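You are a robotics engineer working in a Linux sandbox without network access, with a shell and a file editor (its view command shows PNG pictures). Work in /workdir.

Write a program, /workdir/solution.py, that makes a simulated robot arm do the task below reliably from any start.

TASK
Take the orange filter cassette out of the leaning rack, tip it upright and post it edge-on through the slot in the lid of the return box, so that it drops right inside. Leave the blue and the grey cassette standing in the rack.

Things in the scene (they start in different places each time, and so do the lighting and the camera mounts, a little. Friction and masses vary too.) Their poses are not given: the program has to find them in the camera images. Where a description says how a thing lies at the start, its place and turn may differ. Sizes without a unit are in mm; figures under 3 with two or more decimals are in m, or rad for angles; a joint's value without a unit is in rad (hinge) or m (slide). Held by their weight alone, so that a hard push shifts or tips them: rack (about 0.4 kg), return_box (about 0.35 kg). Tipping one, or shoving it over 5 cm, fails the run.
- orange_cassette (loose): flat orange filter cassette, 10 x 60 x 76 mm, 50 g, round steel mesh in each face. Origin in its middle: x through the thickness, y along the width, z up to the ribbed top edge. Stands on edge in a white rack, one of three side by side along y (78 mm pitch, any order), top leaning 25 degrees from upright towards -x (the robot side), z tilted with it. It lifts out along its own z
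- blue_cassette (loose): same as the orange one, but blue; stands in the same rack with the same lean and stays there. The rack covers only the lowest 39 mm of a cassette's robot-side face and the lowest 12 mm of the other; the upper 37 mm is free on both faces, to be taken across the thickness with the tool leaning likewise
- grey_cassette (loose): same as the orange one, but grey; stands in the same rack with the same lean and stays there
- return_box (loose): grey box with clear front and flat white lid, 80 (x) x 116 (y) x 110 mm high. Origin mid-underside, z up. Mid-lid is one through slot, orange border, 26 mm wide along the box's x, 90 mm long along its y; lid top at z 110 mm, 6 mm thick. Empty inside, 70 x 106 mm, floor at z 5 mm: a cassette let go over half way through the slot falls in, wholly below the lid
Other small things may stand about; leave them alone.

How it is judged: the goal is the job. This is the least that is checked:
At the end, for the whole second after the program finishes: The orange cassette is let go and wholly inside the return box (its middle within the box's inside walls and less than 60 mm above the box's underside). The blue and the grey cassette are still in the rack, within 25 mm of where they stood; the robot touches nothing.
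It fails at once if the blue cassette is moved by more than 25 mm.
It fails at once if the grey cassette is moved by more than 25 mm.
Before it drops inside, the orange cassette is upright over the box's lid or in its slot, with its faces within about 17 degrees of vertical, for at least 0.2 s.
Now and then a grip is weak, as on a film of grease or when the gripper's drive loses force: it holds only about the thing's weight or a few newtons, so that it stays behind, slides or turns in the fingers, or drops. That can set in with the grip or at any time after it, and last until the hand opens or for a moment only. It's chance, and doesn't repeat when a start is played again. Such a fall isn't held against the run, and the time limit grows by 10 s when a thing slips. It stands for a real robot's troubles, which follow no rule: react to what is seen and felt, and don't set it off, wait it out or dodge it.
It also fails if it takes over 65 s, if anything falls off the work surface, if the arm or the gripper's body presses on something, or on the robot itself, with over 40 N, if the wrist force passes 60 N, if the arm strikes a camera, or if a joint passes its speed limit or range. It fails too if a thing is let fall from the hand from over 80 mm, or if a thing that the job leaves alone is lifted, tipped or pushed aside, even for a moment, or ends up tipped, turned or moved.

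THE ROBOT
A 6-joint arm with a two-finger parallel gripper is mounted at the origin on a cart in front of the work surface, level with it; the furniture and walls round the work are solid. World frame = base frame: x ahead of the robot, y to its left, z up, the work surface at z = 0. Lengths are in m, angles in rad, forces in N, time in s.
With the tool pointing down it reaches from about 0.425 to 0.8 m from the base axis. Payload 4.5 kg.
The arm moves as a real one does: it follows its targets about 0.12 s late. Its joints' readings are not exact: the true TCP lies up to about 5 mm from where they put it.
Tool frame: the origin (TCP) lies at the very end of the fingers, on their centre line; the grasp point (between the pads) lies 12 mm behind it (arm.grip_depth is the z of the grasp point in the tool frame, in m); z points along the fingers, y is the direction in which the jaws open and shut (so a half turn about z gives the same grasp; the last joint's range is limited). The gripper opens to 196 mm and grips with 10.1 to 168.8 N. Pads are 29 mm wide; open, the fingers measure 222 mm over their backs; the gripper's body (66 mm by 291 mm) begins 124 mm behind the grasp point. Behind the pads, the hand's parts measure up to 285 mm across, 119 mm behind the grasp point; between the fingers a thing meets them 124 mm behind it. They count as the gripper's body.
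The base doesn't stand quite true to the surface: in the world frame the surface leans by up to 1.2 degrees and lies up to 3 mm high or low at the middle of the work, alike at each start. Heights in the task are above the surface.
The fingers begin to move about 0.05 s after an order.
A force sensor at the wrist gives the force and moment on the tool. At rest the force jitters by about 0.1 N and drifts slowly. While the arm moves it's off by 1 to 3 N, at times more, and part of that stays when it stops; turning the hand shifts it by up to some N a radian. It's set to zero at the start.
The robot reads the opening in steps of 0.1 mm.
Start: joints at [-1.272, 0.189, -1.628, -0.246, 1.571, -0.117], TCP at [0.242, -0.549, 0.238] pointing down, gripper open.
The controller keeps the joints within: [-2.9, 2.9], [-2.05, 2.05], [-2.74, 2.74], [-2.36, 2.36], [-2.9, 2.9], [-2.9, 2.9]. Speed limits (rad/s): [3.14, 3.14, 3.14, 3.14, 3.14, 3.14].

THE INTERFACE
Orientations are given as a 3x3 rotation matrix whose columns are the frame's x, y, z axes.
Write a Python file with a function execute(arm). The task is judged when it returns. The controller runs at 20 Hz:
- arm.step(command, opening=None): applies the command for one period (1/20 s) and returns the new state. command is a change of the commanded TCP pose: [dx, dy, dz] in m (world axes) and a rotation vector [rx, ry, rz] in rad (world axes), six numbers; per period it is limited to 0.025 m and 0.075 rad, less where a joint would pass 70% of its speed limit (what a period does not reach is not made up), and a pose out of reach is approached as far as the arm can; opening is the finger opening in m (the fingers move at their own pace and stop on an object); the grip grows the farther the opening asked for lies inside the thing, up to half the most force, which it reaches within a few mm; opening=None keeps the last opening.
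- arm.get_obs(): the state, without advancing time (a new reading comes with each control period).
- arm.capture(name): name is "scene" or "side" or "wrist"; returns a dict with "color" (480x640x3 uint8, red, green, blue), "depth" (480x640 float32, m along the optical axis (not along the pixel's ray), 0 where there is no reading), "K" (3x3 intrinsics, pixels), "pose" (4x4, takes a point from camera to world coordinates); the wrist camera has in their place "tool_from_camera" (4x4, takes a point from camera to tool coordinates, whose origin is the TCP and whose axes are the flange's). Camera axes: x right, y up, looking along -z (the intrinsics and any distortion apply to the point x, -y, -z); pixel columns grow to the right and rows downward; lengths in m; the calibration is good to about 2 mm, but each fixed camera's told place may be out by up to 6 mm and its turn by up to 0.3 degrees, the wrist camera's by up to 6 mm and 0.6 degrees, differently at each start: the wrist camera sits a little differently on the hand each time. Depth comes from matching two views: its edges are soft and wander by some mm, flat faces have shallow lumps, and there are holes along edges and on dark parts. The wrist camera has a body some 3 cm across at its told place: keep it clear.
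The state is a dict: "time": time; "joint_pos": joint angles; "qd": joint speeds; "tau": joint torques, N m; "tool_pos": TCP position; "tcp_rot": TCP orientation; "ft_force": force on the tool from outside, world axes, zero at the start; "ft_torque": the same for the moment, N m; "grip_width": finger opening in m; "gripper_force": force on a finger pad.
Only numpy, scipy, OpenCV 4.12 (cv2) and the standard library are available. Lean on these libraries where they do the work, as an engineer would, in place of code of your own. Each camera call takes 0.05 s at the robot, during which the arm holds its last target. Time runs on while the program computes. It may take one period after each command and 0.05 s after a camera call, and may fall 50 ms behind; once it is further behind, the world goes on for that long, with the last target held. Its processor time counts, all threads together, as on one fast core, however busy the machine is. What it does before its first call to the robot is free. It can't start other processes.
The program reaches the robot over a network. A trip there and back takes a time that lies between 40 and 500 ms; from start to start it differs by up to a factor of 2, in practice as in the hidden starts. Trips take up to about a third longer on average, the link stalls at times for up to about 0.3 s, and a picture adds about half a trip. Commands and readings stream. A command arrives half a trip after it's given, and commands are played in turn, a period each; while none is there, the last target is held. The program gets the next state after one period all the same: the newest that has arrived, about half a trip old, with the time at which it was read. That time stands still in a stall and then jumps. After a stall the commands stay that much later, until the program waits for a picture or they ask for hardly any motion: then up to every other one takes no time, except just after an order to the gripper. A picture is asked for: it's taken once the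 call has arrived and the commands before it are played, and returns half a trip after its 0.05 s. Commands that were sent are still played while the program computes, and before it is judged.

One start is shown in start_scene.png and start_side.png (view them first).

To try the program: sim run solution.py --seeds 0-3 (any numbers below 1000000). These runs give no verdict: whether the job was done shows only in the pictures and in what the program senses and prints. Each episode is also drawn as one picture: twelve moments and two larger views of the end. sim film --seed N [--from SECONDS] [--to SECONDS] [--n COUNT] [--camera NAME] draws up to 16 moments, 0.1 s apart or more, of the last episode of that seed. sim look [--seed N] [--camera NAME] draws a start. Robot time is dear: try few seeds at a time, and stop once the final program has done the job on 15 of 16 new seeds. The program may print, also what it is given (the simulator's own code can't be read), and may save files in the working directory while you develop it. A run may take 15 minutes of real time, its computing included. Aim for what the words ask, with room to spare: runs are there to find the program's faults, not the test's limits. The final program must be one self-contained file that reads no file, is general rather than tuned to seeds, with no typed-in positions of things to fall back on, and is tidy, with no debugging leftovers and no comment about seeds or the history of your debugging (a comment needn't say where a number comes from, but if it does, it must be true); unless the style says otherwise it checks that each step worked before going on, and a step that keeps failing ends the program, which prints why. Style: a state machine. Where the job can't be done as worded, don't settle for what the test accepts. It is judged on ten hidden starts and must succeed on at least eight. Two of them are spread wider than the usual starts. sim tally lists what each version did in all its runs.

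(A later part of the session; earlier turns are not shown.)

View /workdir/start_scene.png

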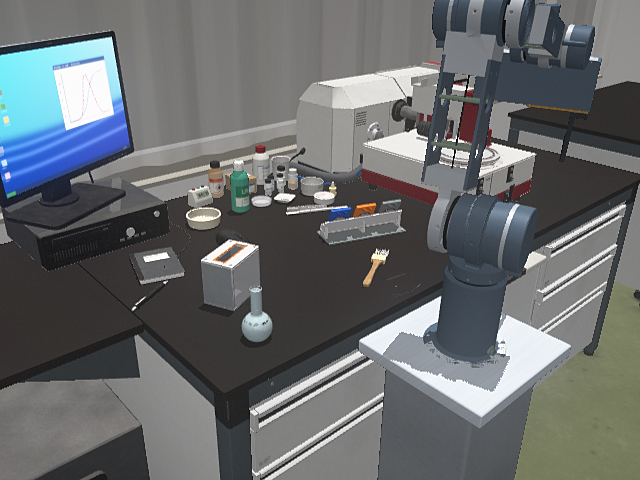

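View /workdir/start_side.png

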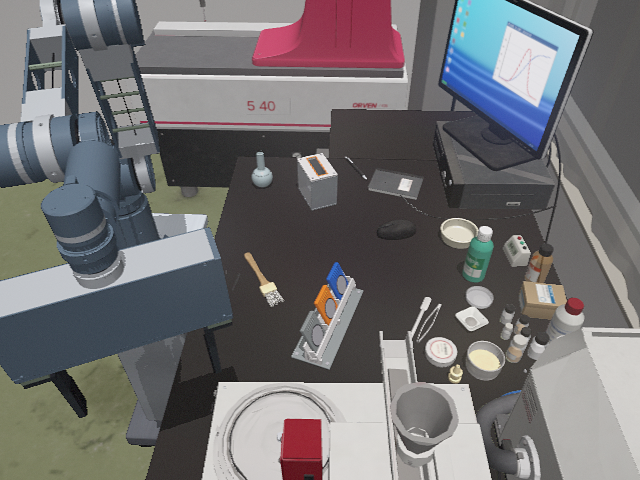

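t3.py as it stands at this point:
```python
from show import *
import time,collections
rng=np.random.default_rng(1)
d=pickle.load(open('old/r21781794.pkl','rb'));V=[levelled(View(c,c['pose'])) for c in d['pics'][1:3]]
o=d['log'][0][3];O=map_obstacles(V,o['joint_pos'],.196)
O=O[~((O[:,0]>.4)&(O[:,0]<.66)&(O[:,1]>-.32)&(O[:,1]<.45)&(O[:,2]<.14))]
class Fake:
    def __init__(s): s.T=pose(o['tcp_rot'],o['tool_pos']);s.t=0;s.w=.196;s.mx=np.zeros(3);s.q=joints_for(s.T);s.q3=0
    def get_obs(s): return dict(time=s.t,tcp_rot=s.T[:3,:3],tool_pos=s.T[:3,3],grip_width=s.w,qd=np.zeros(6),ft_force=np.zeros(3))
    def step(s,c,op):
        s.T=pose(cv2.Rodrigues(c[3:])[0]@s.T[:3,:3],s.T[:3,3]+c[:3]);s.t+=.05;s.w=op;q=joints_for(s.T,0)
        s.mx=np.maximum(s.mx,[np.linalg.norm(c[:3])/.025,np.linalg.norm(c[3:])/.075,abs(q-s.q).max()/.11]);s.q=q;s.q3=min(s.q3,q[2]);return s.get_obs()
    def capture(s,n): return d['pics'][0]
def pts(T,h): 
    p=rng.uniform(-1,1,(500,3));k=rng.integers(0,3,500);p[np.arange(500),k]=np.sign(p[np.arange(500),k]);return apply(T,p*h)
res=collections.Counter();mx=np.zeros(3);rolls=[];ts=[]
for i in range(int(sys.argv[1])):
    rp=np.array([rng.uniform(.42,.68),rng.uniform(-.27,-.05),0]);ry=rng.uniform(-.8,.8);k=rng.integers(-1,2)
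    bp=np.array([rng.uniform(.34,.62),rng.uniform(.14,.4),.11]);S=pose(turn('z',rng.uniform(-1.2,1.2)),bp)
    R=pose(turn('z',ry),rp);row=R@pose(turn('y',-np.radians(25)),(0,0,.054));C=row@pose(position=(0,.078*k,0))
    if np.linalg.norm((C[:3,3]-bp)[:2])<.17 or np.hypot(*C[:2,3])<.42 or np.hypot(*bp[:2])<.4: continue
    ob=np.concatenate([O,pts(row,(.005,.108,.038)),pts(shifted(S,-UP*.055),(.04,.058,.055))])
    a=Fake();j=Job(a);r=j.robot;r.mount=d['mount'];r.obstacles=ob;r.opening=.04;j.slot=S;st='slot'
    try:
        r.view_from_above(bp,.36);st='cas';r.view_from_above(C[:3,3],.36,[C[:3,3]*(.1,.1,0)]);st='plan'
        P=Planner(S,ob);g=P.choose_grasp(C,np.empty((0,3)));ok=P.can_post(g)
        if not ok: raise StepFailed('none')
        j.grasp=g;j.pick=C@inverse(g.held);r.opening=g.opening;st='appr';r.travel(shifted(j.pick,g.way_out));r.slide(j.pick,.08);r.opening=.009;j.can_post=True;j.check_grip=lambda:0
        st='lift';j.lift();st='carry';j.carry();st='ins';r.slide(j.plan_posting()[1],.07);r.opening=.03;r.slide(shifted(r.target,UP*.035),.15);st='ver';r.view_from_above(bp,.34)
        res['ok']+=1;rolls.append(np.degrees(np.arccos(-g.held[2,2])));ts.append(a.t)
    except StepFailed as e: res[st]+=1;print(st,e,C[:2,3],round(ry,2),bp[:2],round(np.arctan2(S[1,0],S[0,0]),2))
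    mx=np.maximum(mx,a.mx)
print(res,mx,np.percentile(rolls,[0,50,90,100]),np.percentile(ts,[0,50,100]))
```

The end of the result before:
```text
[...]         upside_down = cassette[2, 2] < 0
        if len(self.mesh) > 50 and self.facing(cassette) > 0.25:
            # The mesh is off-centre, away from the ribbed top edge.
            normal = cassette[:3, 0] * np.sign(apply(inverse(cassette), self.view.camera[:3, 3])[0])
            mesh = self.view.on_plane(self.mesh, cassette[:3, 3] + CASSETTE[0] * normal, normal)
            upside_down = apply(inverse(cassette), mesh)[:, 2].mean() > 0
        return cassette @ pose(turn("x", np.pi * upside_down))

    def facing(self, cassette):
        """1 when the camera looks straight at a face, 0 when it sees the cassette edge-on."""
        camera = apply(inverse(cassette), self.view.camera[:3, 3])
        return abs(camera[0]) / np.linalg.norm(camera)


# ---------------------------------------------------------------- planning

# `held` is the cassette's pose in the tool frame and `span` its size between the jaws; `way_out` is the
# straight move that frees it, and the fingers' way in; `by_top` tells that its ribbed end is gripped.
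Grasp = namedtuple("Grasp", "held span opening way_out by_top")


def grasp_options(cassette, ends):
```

```bash
cd /workdir; sed 's/rng.uniform(-.27,-.05),0\]);ry=rng.uniform(-.8,.8)/rng.uniform(-.33,-.25),0]);ry=rng.uniform(-.6,.6)/' t3.py > t3b.py; python3 t3b.py 120; sim run solution.py --seeds 200-207
```

```text
plan no grasp on the cassette is free and within reach [ 0.4756 -0.3632] 0.52 [0.379  0.3509] -0.51
plan no grasp on the cassette is free and within reach [ 0.5038 -0.3537] 0.57 [0.5301 0.1997] -0.24
Counter({'ok': 115, 'plan': 2}) [0.8773 0.8766 0.72  ] [15. 15. 15. 30.] [13.45 16.   19.25]
seed 200: ran (34.49 s, 0.33 s of it while the program computed)
  peaks (forces smoothed over 0.04 s; joint_speed as a share of its limit): {'wrist_N': 3.09, 'joint_speed': 0.31}
  printed:
    12.7 s, try_grip: the grip has gone weak
    Done after 33.1 s: the orange cassette is in the box.
seed 201: ran (24.3 s, 0.22 s of it while the program computed)
  peaks (forces smoothed over 0.04 s; joint_speed as a share of its limit): {'wrist_N': 3.34, 'joint_speed': 0.29}
  printed:
    Done after 22.9 s: the orange cassette is in the box.
seed 202: ran (26.12 s, 0.23 s of it while the program computed)
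  peaks (forces smoothed over 0.04 s; joint_speed as a share of its limit): {'wrist_N': 3.12, 'joint_speed': 0.4}
  printed:
    Done after 24.7 s: the orange cassette is in the box.
seed 203: ran (26.38 s, 0.22 s of it while the program computed)
  peaks (forces smoothed over 0.04 s; joint_speed as a share of its limit): {'wrist_N': 3.08, 'joint_speed': 0.33}
  printed:
    Done after 24.9 s: the orange cassette is in the box.
seed 204: ran (45.55 s, 0.58 s of it while the program computed)
  peaks (forces smoothed over 0.04 s; joint_speed as a share of its limit): {'wrist_N': 3.25, 'joint_speed': 0.51}
  printed:
    13.7 s, try_grip: the cassette slips in the fingers
    23.7 s, try_grip: the cassette slips in the fingers
    Done after 44.1 s: the orange cassette is in the box.
seed 205: ran (26.41 s, 0.23 s of it while the program computed)
  peaks (forces smoothed over 0.04 s; joint_speed as a share of its limit): {'wrist_N': 3.12, 'joint_speed': 0.39}
  printed:
    Done after 25.0 s: the orange cassette is in the box.
seed 206: ran (26.57 s, 0.23 s of it while the program computed)
  peaks (forces smoothed over 0.04 s; joint_speed as a share of its limit): {'wrist_N': 6.73, 'joint_speed': 0.47}
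  printed:
    Done after 25.1 s: the orange cassette is in the box.
seed 207: ran (24.76 s, 0.31 s of it while the program computed)
  peaks (forces smoothed over 0.04 s; joint_speed as a share of its limit): {'wrist_N': 3.09, 'joint_speed': 0.43}
  printed:
    Done after 23.3 s: the orange cassette is in the box.
seed 200 drawn, picture: /workdir/pics/film_37_200.png
seed 201 drawn, picture: /workdir/pics/film_37_201.png
seed 202 drawn, picture: /workdir/pics/film_37_202.png
seed 203 drawn, picture: /workdir/pics/film_37_203.png
seed 204 drawn, picture: /workdir/pics/film_37_204.png
seed 205 drawn, picture: /workdir/pics/film_37_205.png
seed 206 drawn, picture: /workdir/pics/film_37_206.png
seed 207 drawn, picture: /workdir/pics/film_37_207.png
8 run
```

```bash
cd /workdir; sim film --seed 204 --from 12.2 --to 13.8 --n 4 --camera wrist; sim film --seed 204 --from 22.2 --to 23.8 --n 4 --camera wrist; sim film --seed 204 --from 32.0 --to 33.6 --n 4 --camera wrist; ls -t pics | head -3
```

```text
picture: /workdir/pics/part_0_204.png
picture: /workdir/pics/part_1_204.png
picture: /workdir/pics/part_2_204.png
part_2_204.png
part_1_204.png
part_0_204.png
```

```bash
cd /workdir; python3 -c "
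import cv2,numpy as np
I=[cv2.imread(f'pics/part_{i}_204.png') for i in range(3)];print(I[0].shape);cv2.imwrite('m.png',np.vstack(I))"
```

View /workdir/m.png

```text
(900, 1200, 3)
```

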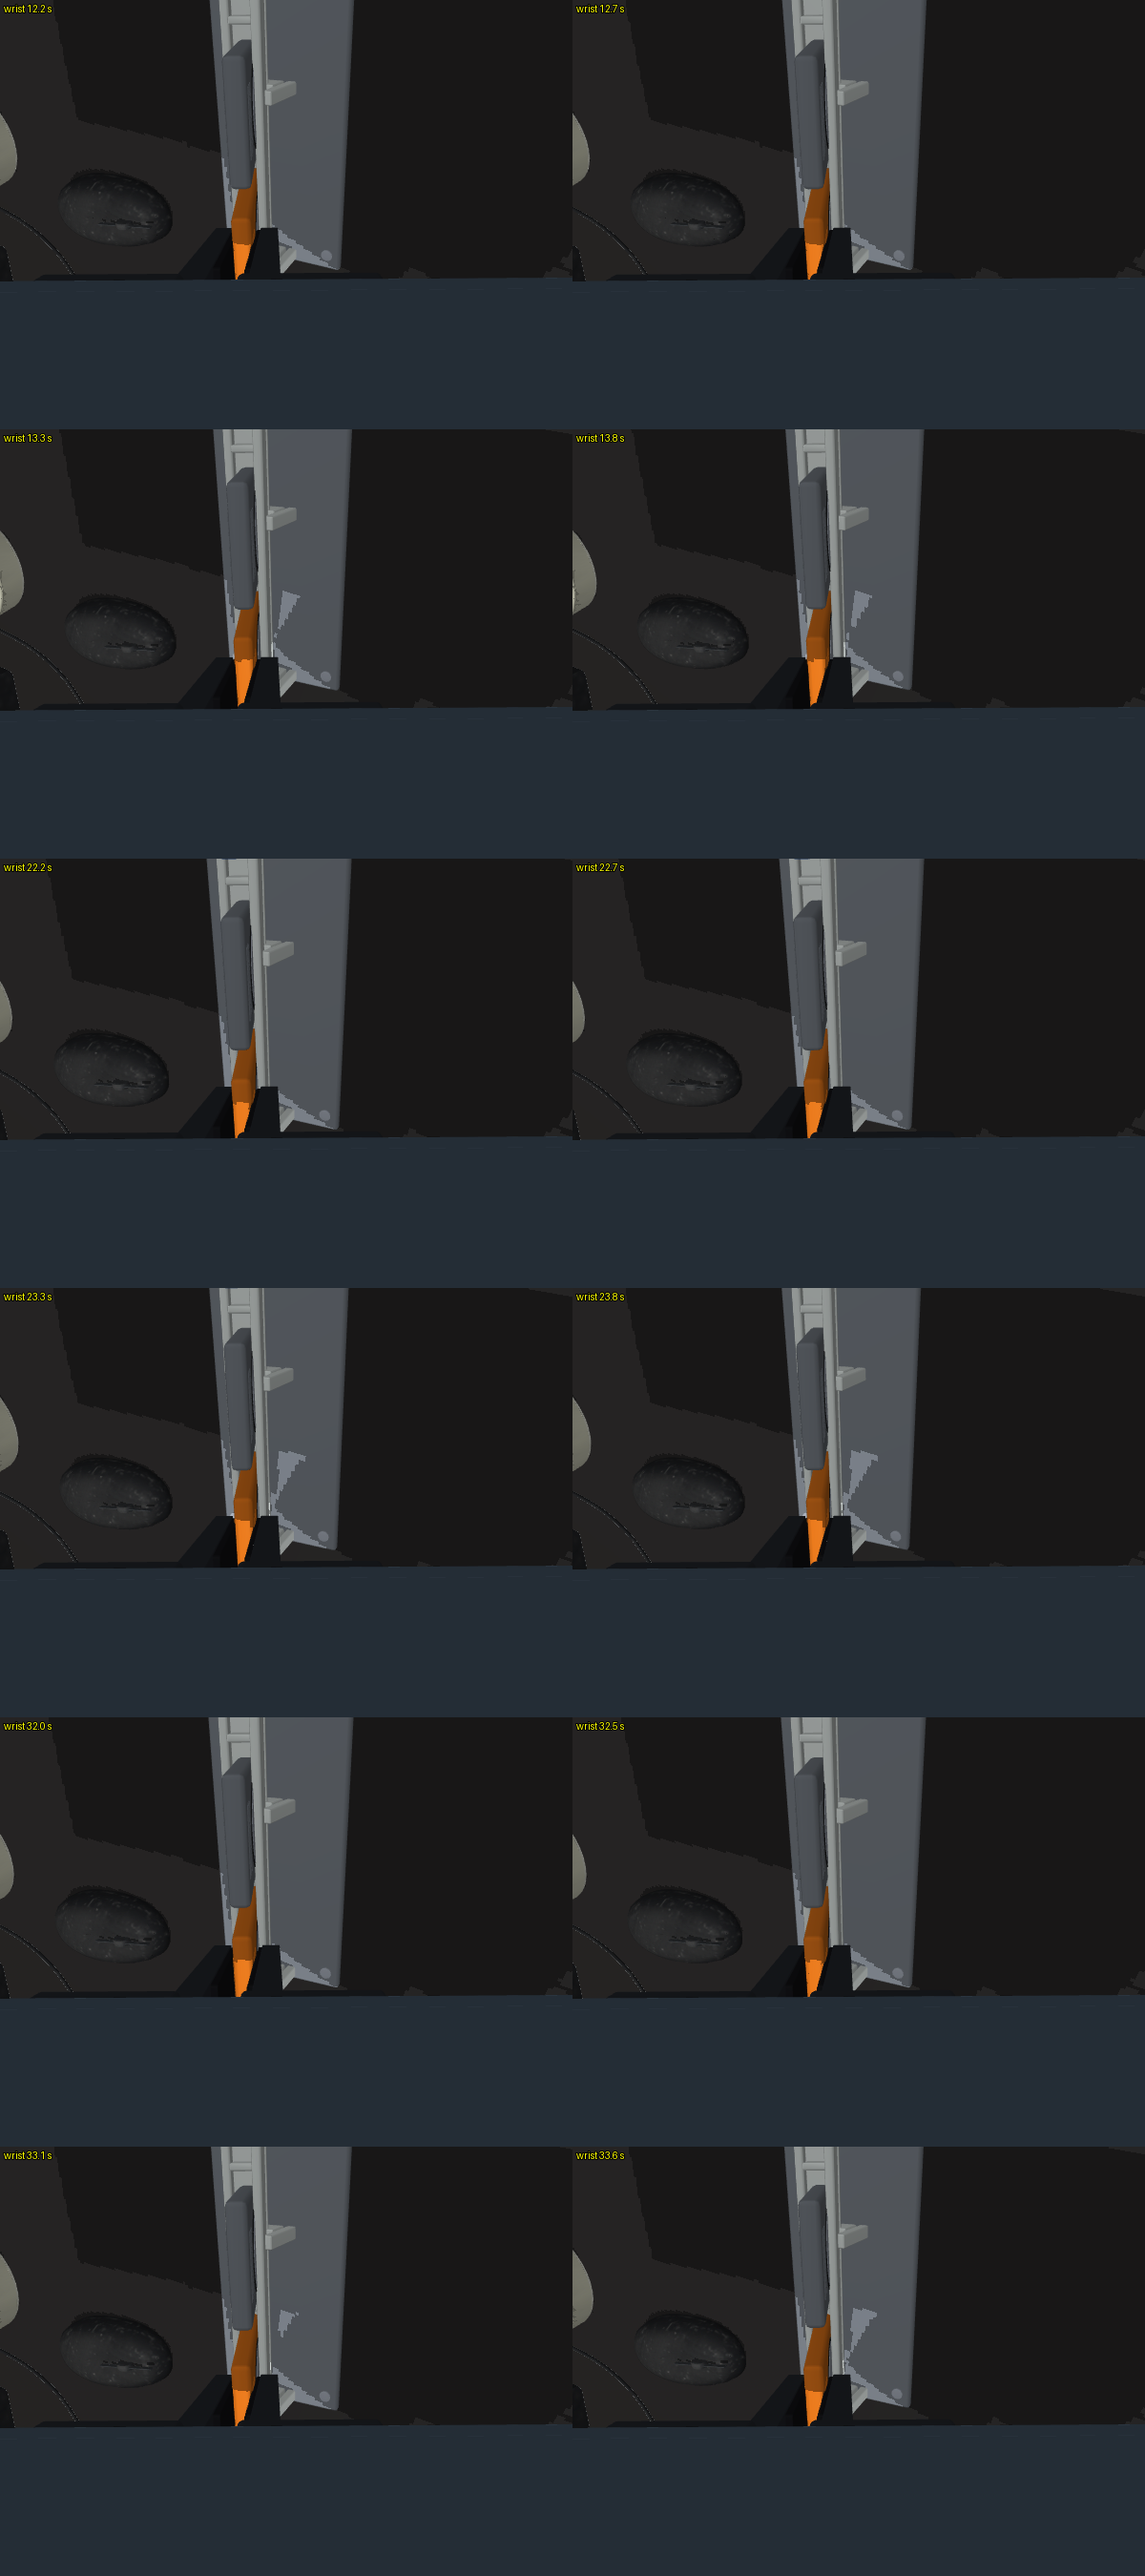

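```bash
cd /workdir; sim run solution.py --seeds 208-215
```

```text
seed 208: ran (24.61 s, 0.26 s of it while the program computed)
  peaks (forces smoothed over 0.04 s; joint_speed as a share of its limit): {'wrist_N': 3.11, 'joint_speed': 0.33}
  printed:
    Done after 23.2 s: the orange cassette is in the box.
seed 209: ran (23.29 s, 0.24 s of it while the program computed)
  peaks (forces smoothed over 0.04 s; joint_speed as a share of its limit): {'wrist_N': 3.04, 'joint_speed': 0.34}
  printed:
    Done after 21.9 s: the orange cassette is in the box.
seed 210: ran (26.44 s, 0.18 s of it while the program computed)
  peaks (forces smoothed over 0.04 s; joint_speed as a share of its limit): {'wrist_N': 6.46, 'joint_speed': 0.41}
  printed:
    Done after 25.0 s: the orange cassette is in the box.
seed 211: ran (24.91 s, 0.29 s of it while the program computed)
  peaks (forces smoothed over 0.04 s; joint_speed as a share of its limit): {'wrist_N': 3.08, 'joint_speed': 0.34}
  printed:
    Done after 23.5 s: the orange cassette is in the box.
seed 212: ran (24.42 s, 0.16 s of it while the program computed)
  peaks (forces smoothed over 0.04 s; joint_speed as a share of its limit): {'wrist_N': 3.09, 'joint_speed': 0.3}
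  printed:
    Done after 23.0 s: the orange cassette is in the box.
seed 213: ran (25.03 s, 0.28 s of it while the program computed)
  peaks (forces smoothed over 0.04 s; joint_speed as a share of its limit): {'wrist_N': 3.11, 'joint_speed': 0.3}
  printed:
    Done after 23.6 s: the orange cassette is in the box.
seed 214: ran (23.12 s, 0.35 s of it while the program computed)
  peaks (forces smoothed over 0.04 s; joint_speed as a share of its limit): {'wrist_N': 3.04, 'joint_speed': 0.33}
  printed:
    Done after 21.7 s: the orange cassette is in the box.
seed 215: ran (26.9 s, 0.2 s of it while the program computed)
  peaks (forces smoothed over 0.04 s; joint_speed as a share of its limit): {'wrist_N': 3.09, 'joint_speed': 0.29}
  printed:
    Done after 25.4 s: the orange cassette is in the box.
seed 208 drawn, picture: /workdir/pics/film_45_208.png
seed 209 drawn, picture: /workdir/pics/film_45_209.png
seed 210 drawn, picture: /workdir/pics/film_45_210.png
seed 211 drawn, picture: /workdir/pics/film_45_211.png
seed 212 drawn, picture: /workdir/pics/film_45_212.png
seed 213 drawn, picture: /workdir/pics/film_45_213.png
seed 214 drawn, picture: /workdir/pics/film_45_214.png
seed 215 drawn, picture: /workdir/pics/film_45_215.png
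8 run
```

```bash
cd /workdir; python3 -c "
import cv2,numpy as np,glob
I=[]
for s in range(200,216):
    a=cv2.imread(glob.glob(f'pics/film_*_{s}.png')[0]);w=a[675:1000,100:500];sd=a[780:1060,780:1060]
    t=np.hstack([cv2.resize(w,(246,200)),cv2.resize(sd,(230,200))]);t=cv2.resize(t,(476,240));cv2.putText(t,str(s),(3,18),0,.6,(0,255,255),2);I.append(t)
cv2.imwrite('m.png',np.vstack([np.hstack(I[i:i+4]) for i in range(0,16,4)]))"; sim tally; grep -n -i "seed\|debug\|open(\|pickle" solution.py; awk 'length>112' solution.py; python3 - <<'E'
import ast,re
s=open('/workdir/solution.py').read()
for n in set(re.findall(r'^\s*def (\w+)',s,re.M)+re.findall(r'^([A-Z_]+) =',s,re.M)):
    if len(re.findall(r'\b'+n+r'\b',s))<2: print('unused',n)
E
```

View /workdir/m.png

```text
versions 1-1: 1 runs
version 2, probe1.py: 1 runs, on seeds 1; peak wrist force 3 N, highest fall 0 mm, largest shift of a thing to be left alone 0 mm
version 3, dev.py: 2 runs, on seeds 1-2; peak wrist force 2 N, highest fall 48 mm, largest shift of a thing to be left alone 1 mm
version 4, dev.py: 4 runs, on seeds 3-6; peak wrist force 3 N, highest fall 42 mm, largest shift of a thing to be left alone 1 mm
version 5, dev.py: 3 runs, on seeds 3-5; peak wrist force 4 N, highest fall 92 mm, largest shift of a thing to be left alone 0 mm
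version 6, dev.py: 1 runs, on seeds 5; peak wrist force 3 N, highest fall 82 mm, largest shift of a thing to be left alone 0 mm
version 7, dev.py: 3 runs, on seeds 7-9; peak wrist force 4 N, highest fall 90 mm, largest shift of a thing to be left alone 0 mm
version 8, dev.py: 1 runs, on seeds 5; peak wrist force 4 N, highest fall 81 mm, largest shift of a thing to be left alone 0 mm
version 9, dev.py: 3 runs, on seeds 9-11; peak wrist force 3 N, highest fall 66 mm, largest shift of a thing to be left alone 3 mm
version 10, dev.py: 1 runs, on seeds 11; peak wrist force 3 N, highest fall 36 mm, largest shift of a thing to be left alone 1 mm
version 11, dev.py: 3 runs, on seeds 12-14; peak wrist force 31 N, highest fall 32 mm, largest shift of a thing to be left alone 2 mm
version 12, solution.py: 6 runs, on seeds 100-105; peak wrist force 3 N, highest fall 42 mm, largest shift of a thing to be left alone 0 mm
version 13, solution.py as it stands: 16 runs, on seeds 200-215; peak wrist force 7 N, highest fall 42 mm, largest shift of a thing to be left alone 3 mm
unused execute
```

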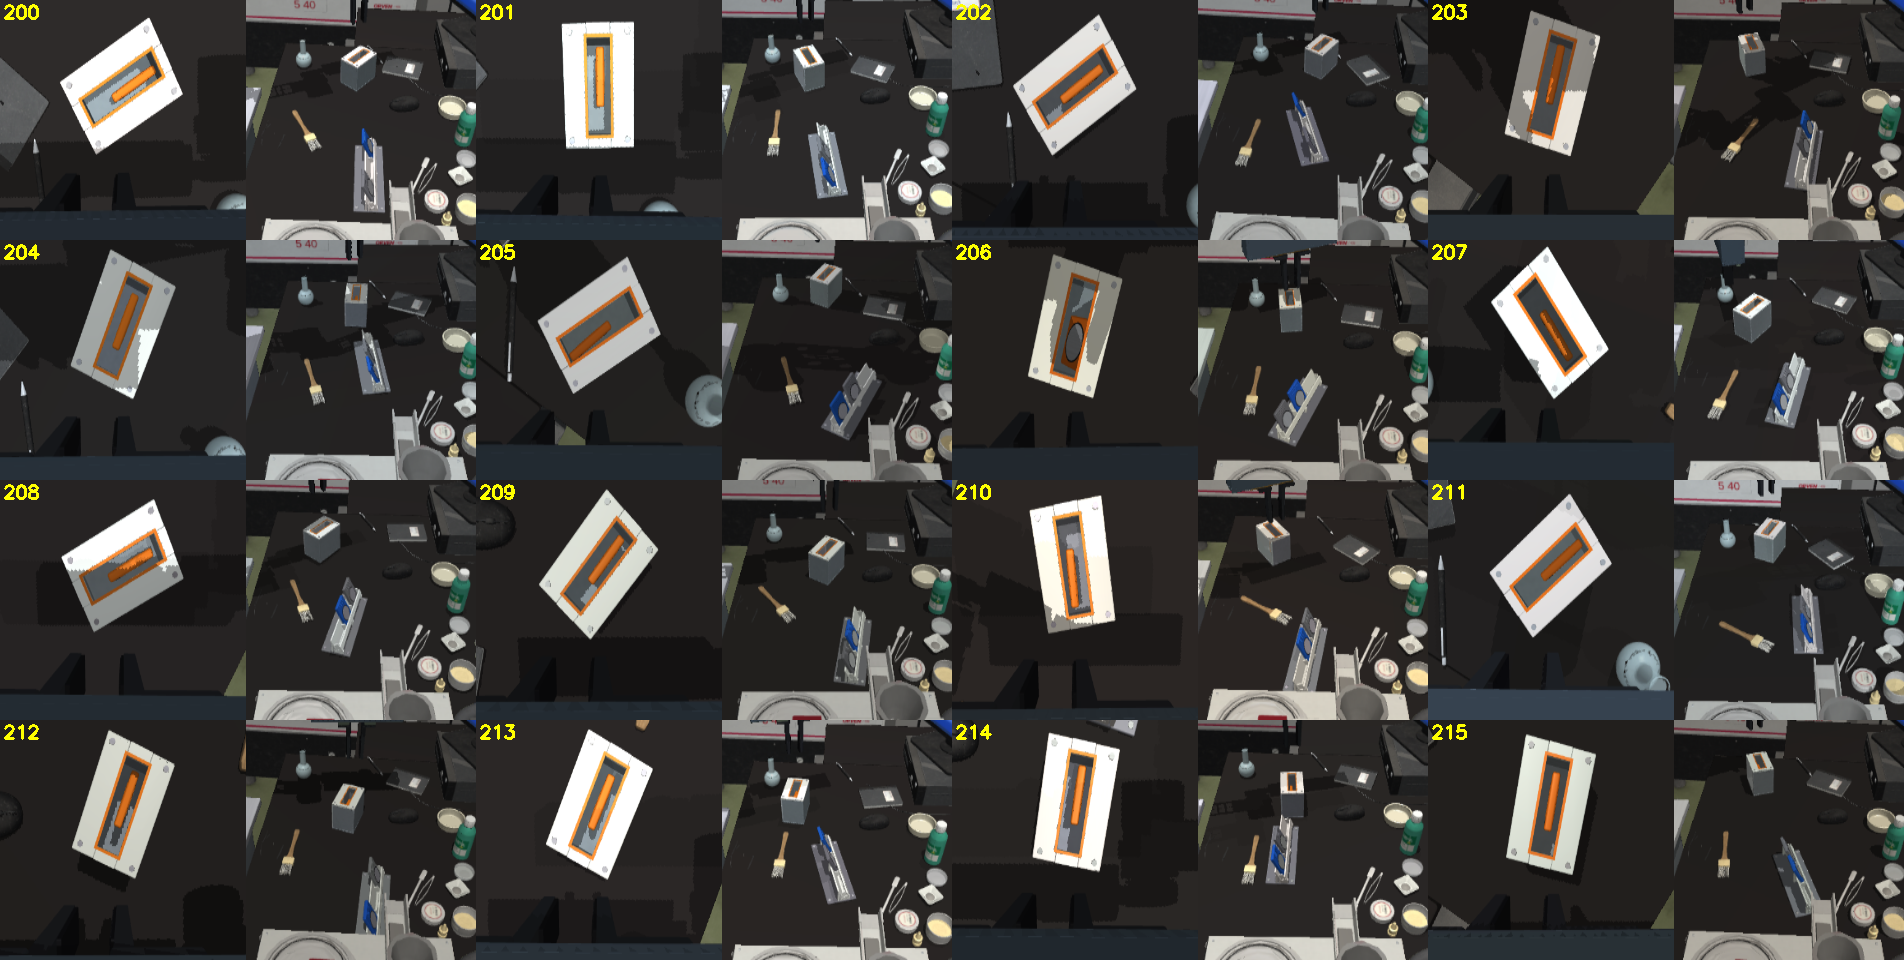

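```bash
cd /workdir; sim film --seed 206 --from 11 --to 16.5 --n 12 --camera wrist; sim film --seed 210 --from 11 --to 16.5 --n 12 --camera wrist; sim film --seed 210 --from 8 --to 18 --n 6 --camera side
```

```text
picture: /workdir/pics/part_3_206.png
picture: /workdir/pics/part_4_210.png
picture: /workdir/pics/part_5_210.png
```

View /workdir/pics/part_3_206.png

View /workdir/pics/part_4_210.png

View /workdir/pics/part_5_210.png

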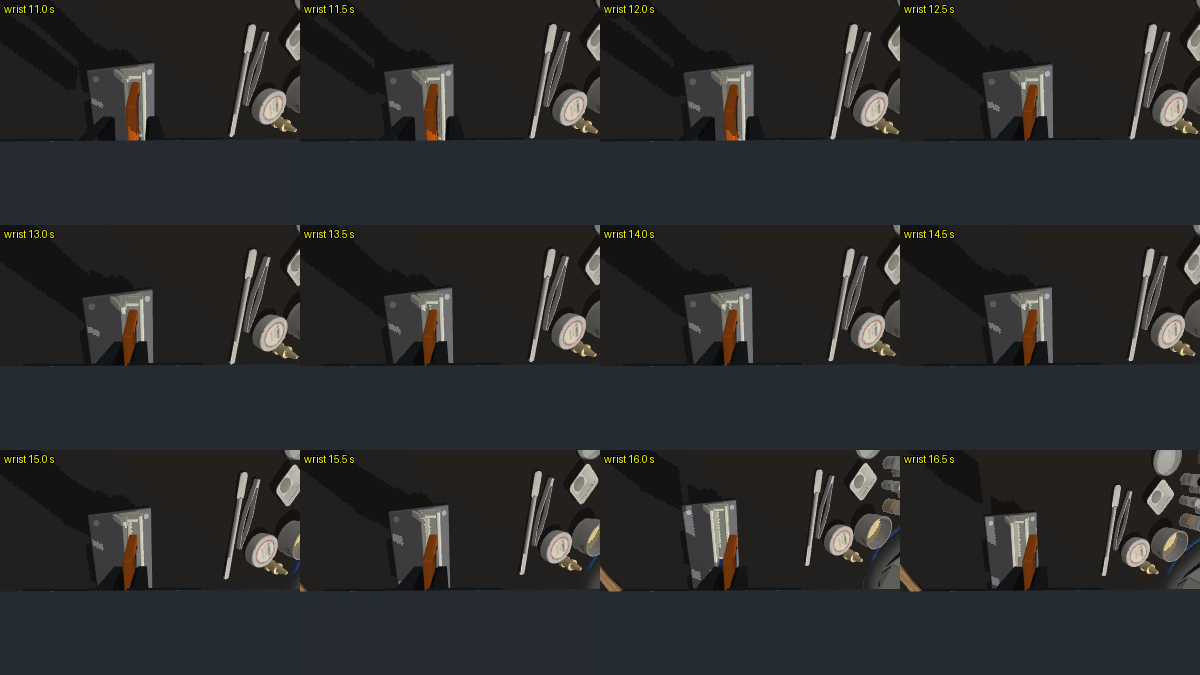

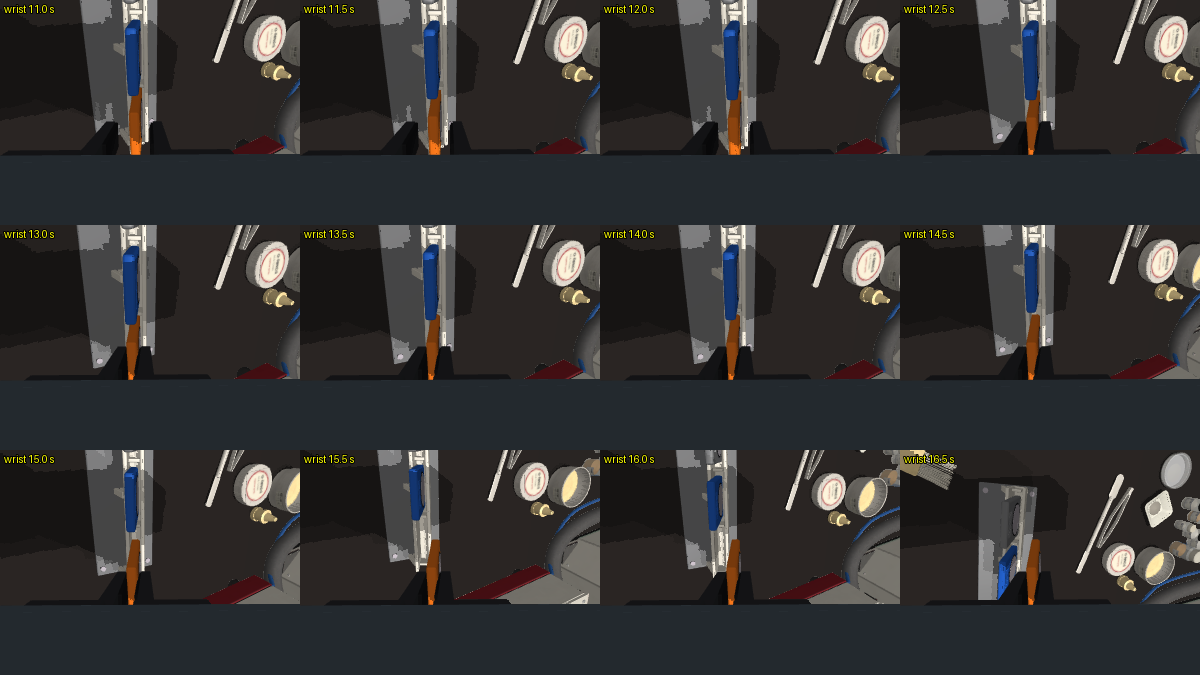

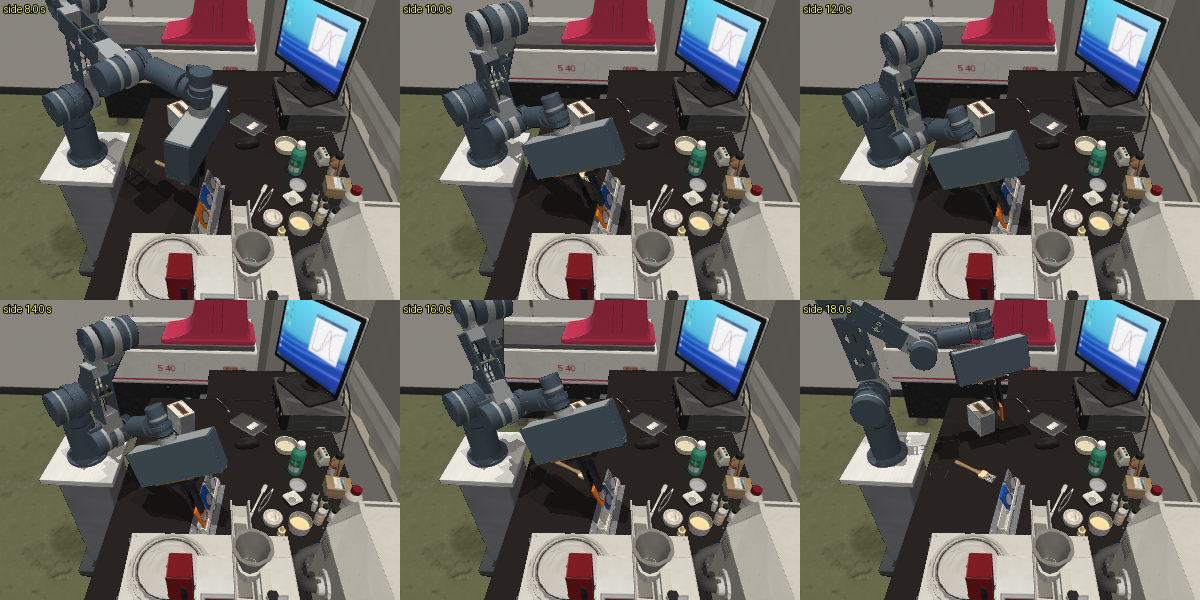

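```bash
cd /workdir; rm -rf old data __pycache__ ed*.py t[0-9]*.py dev*.py drop.py weak.py prev.py probe*.py kin.py viz.py show.py m.png m2.png; ls; sim tally | tail -1
```

```text
pics
solution.py
start_scene.png
start_side.png
version 13, solution.py as it stands: 16 runs, on seeds 200-215; peak wrist force 7 N, highest fall 42 mm, largest shift of a thing to be left alone 3 mm
```

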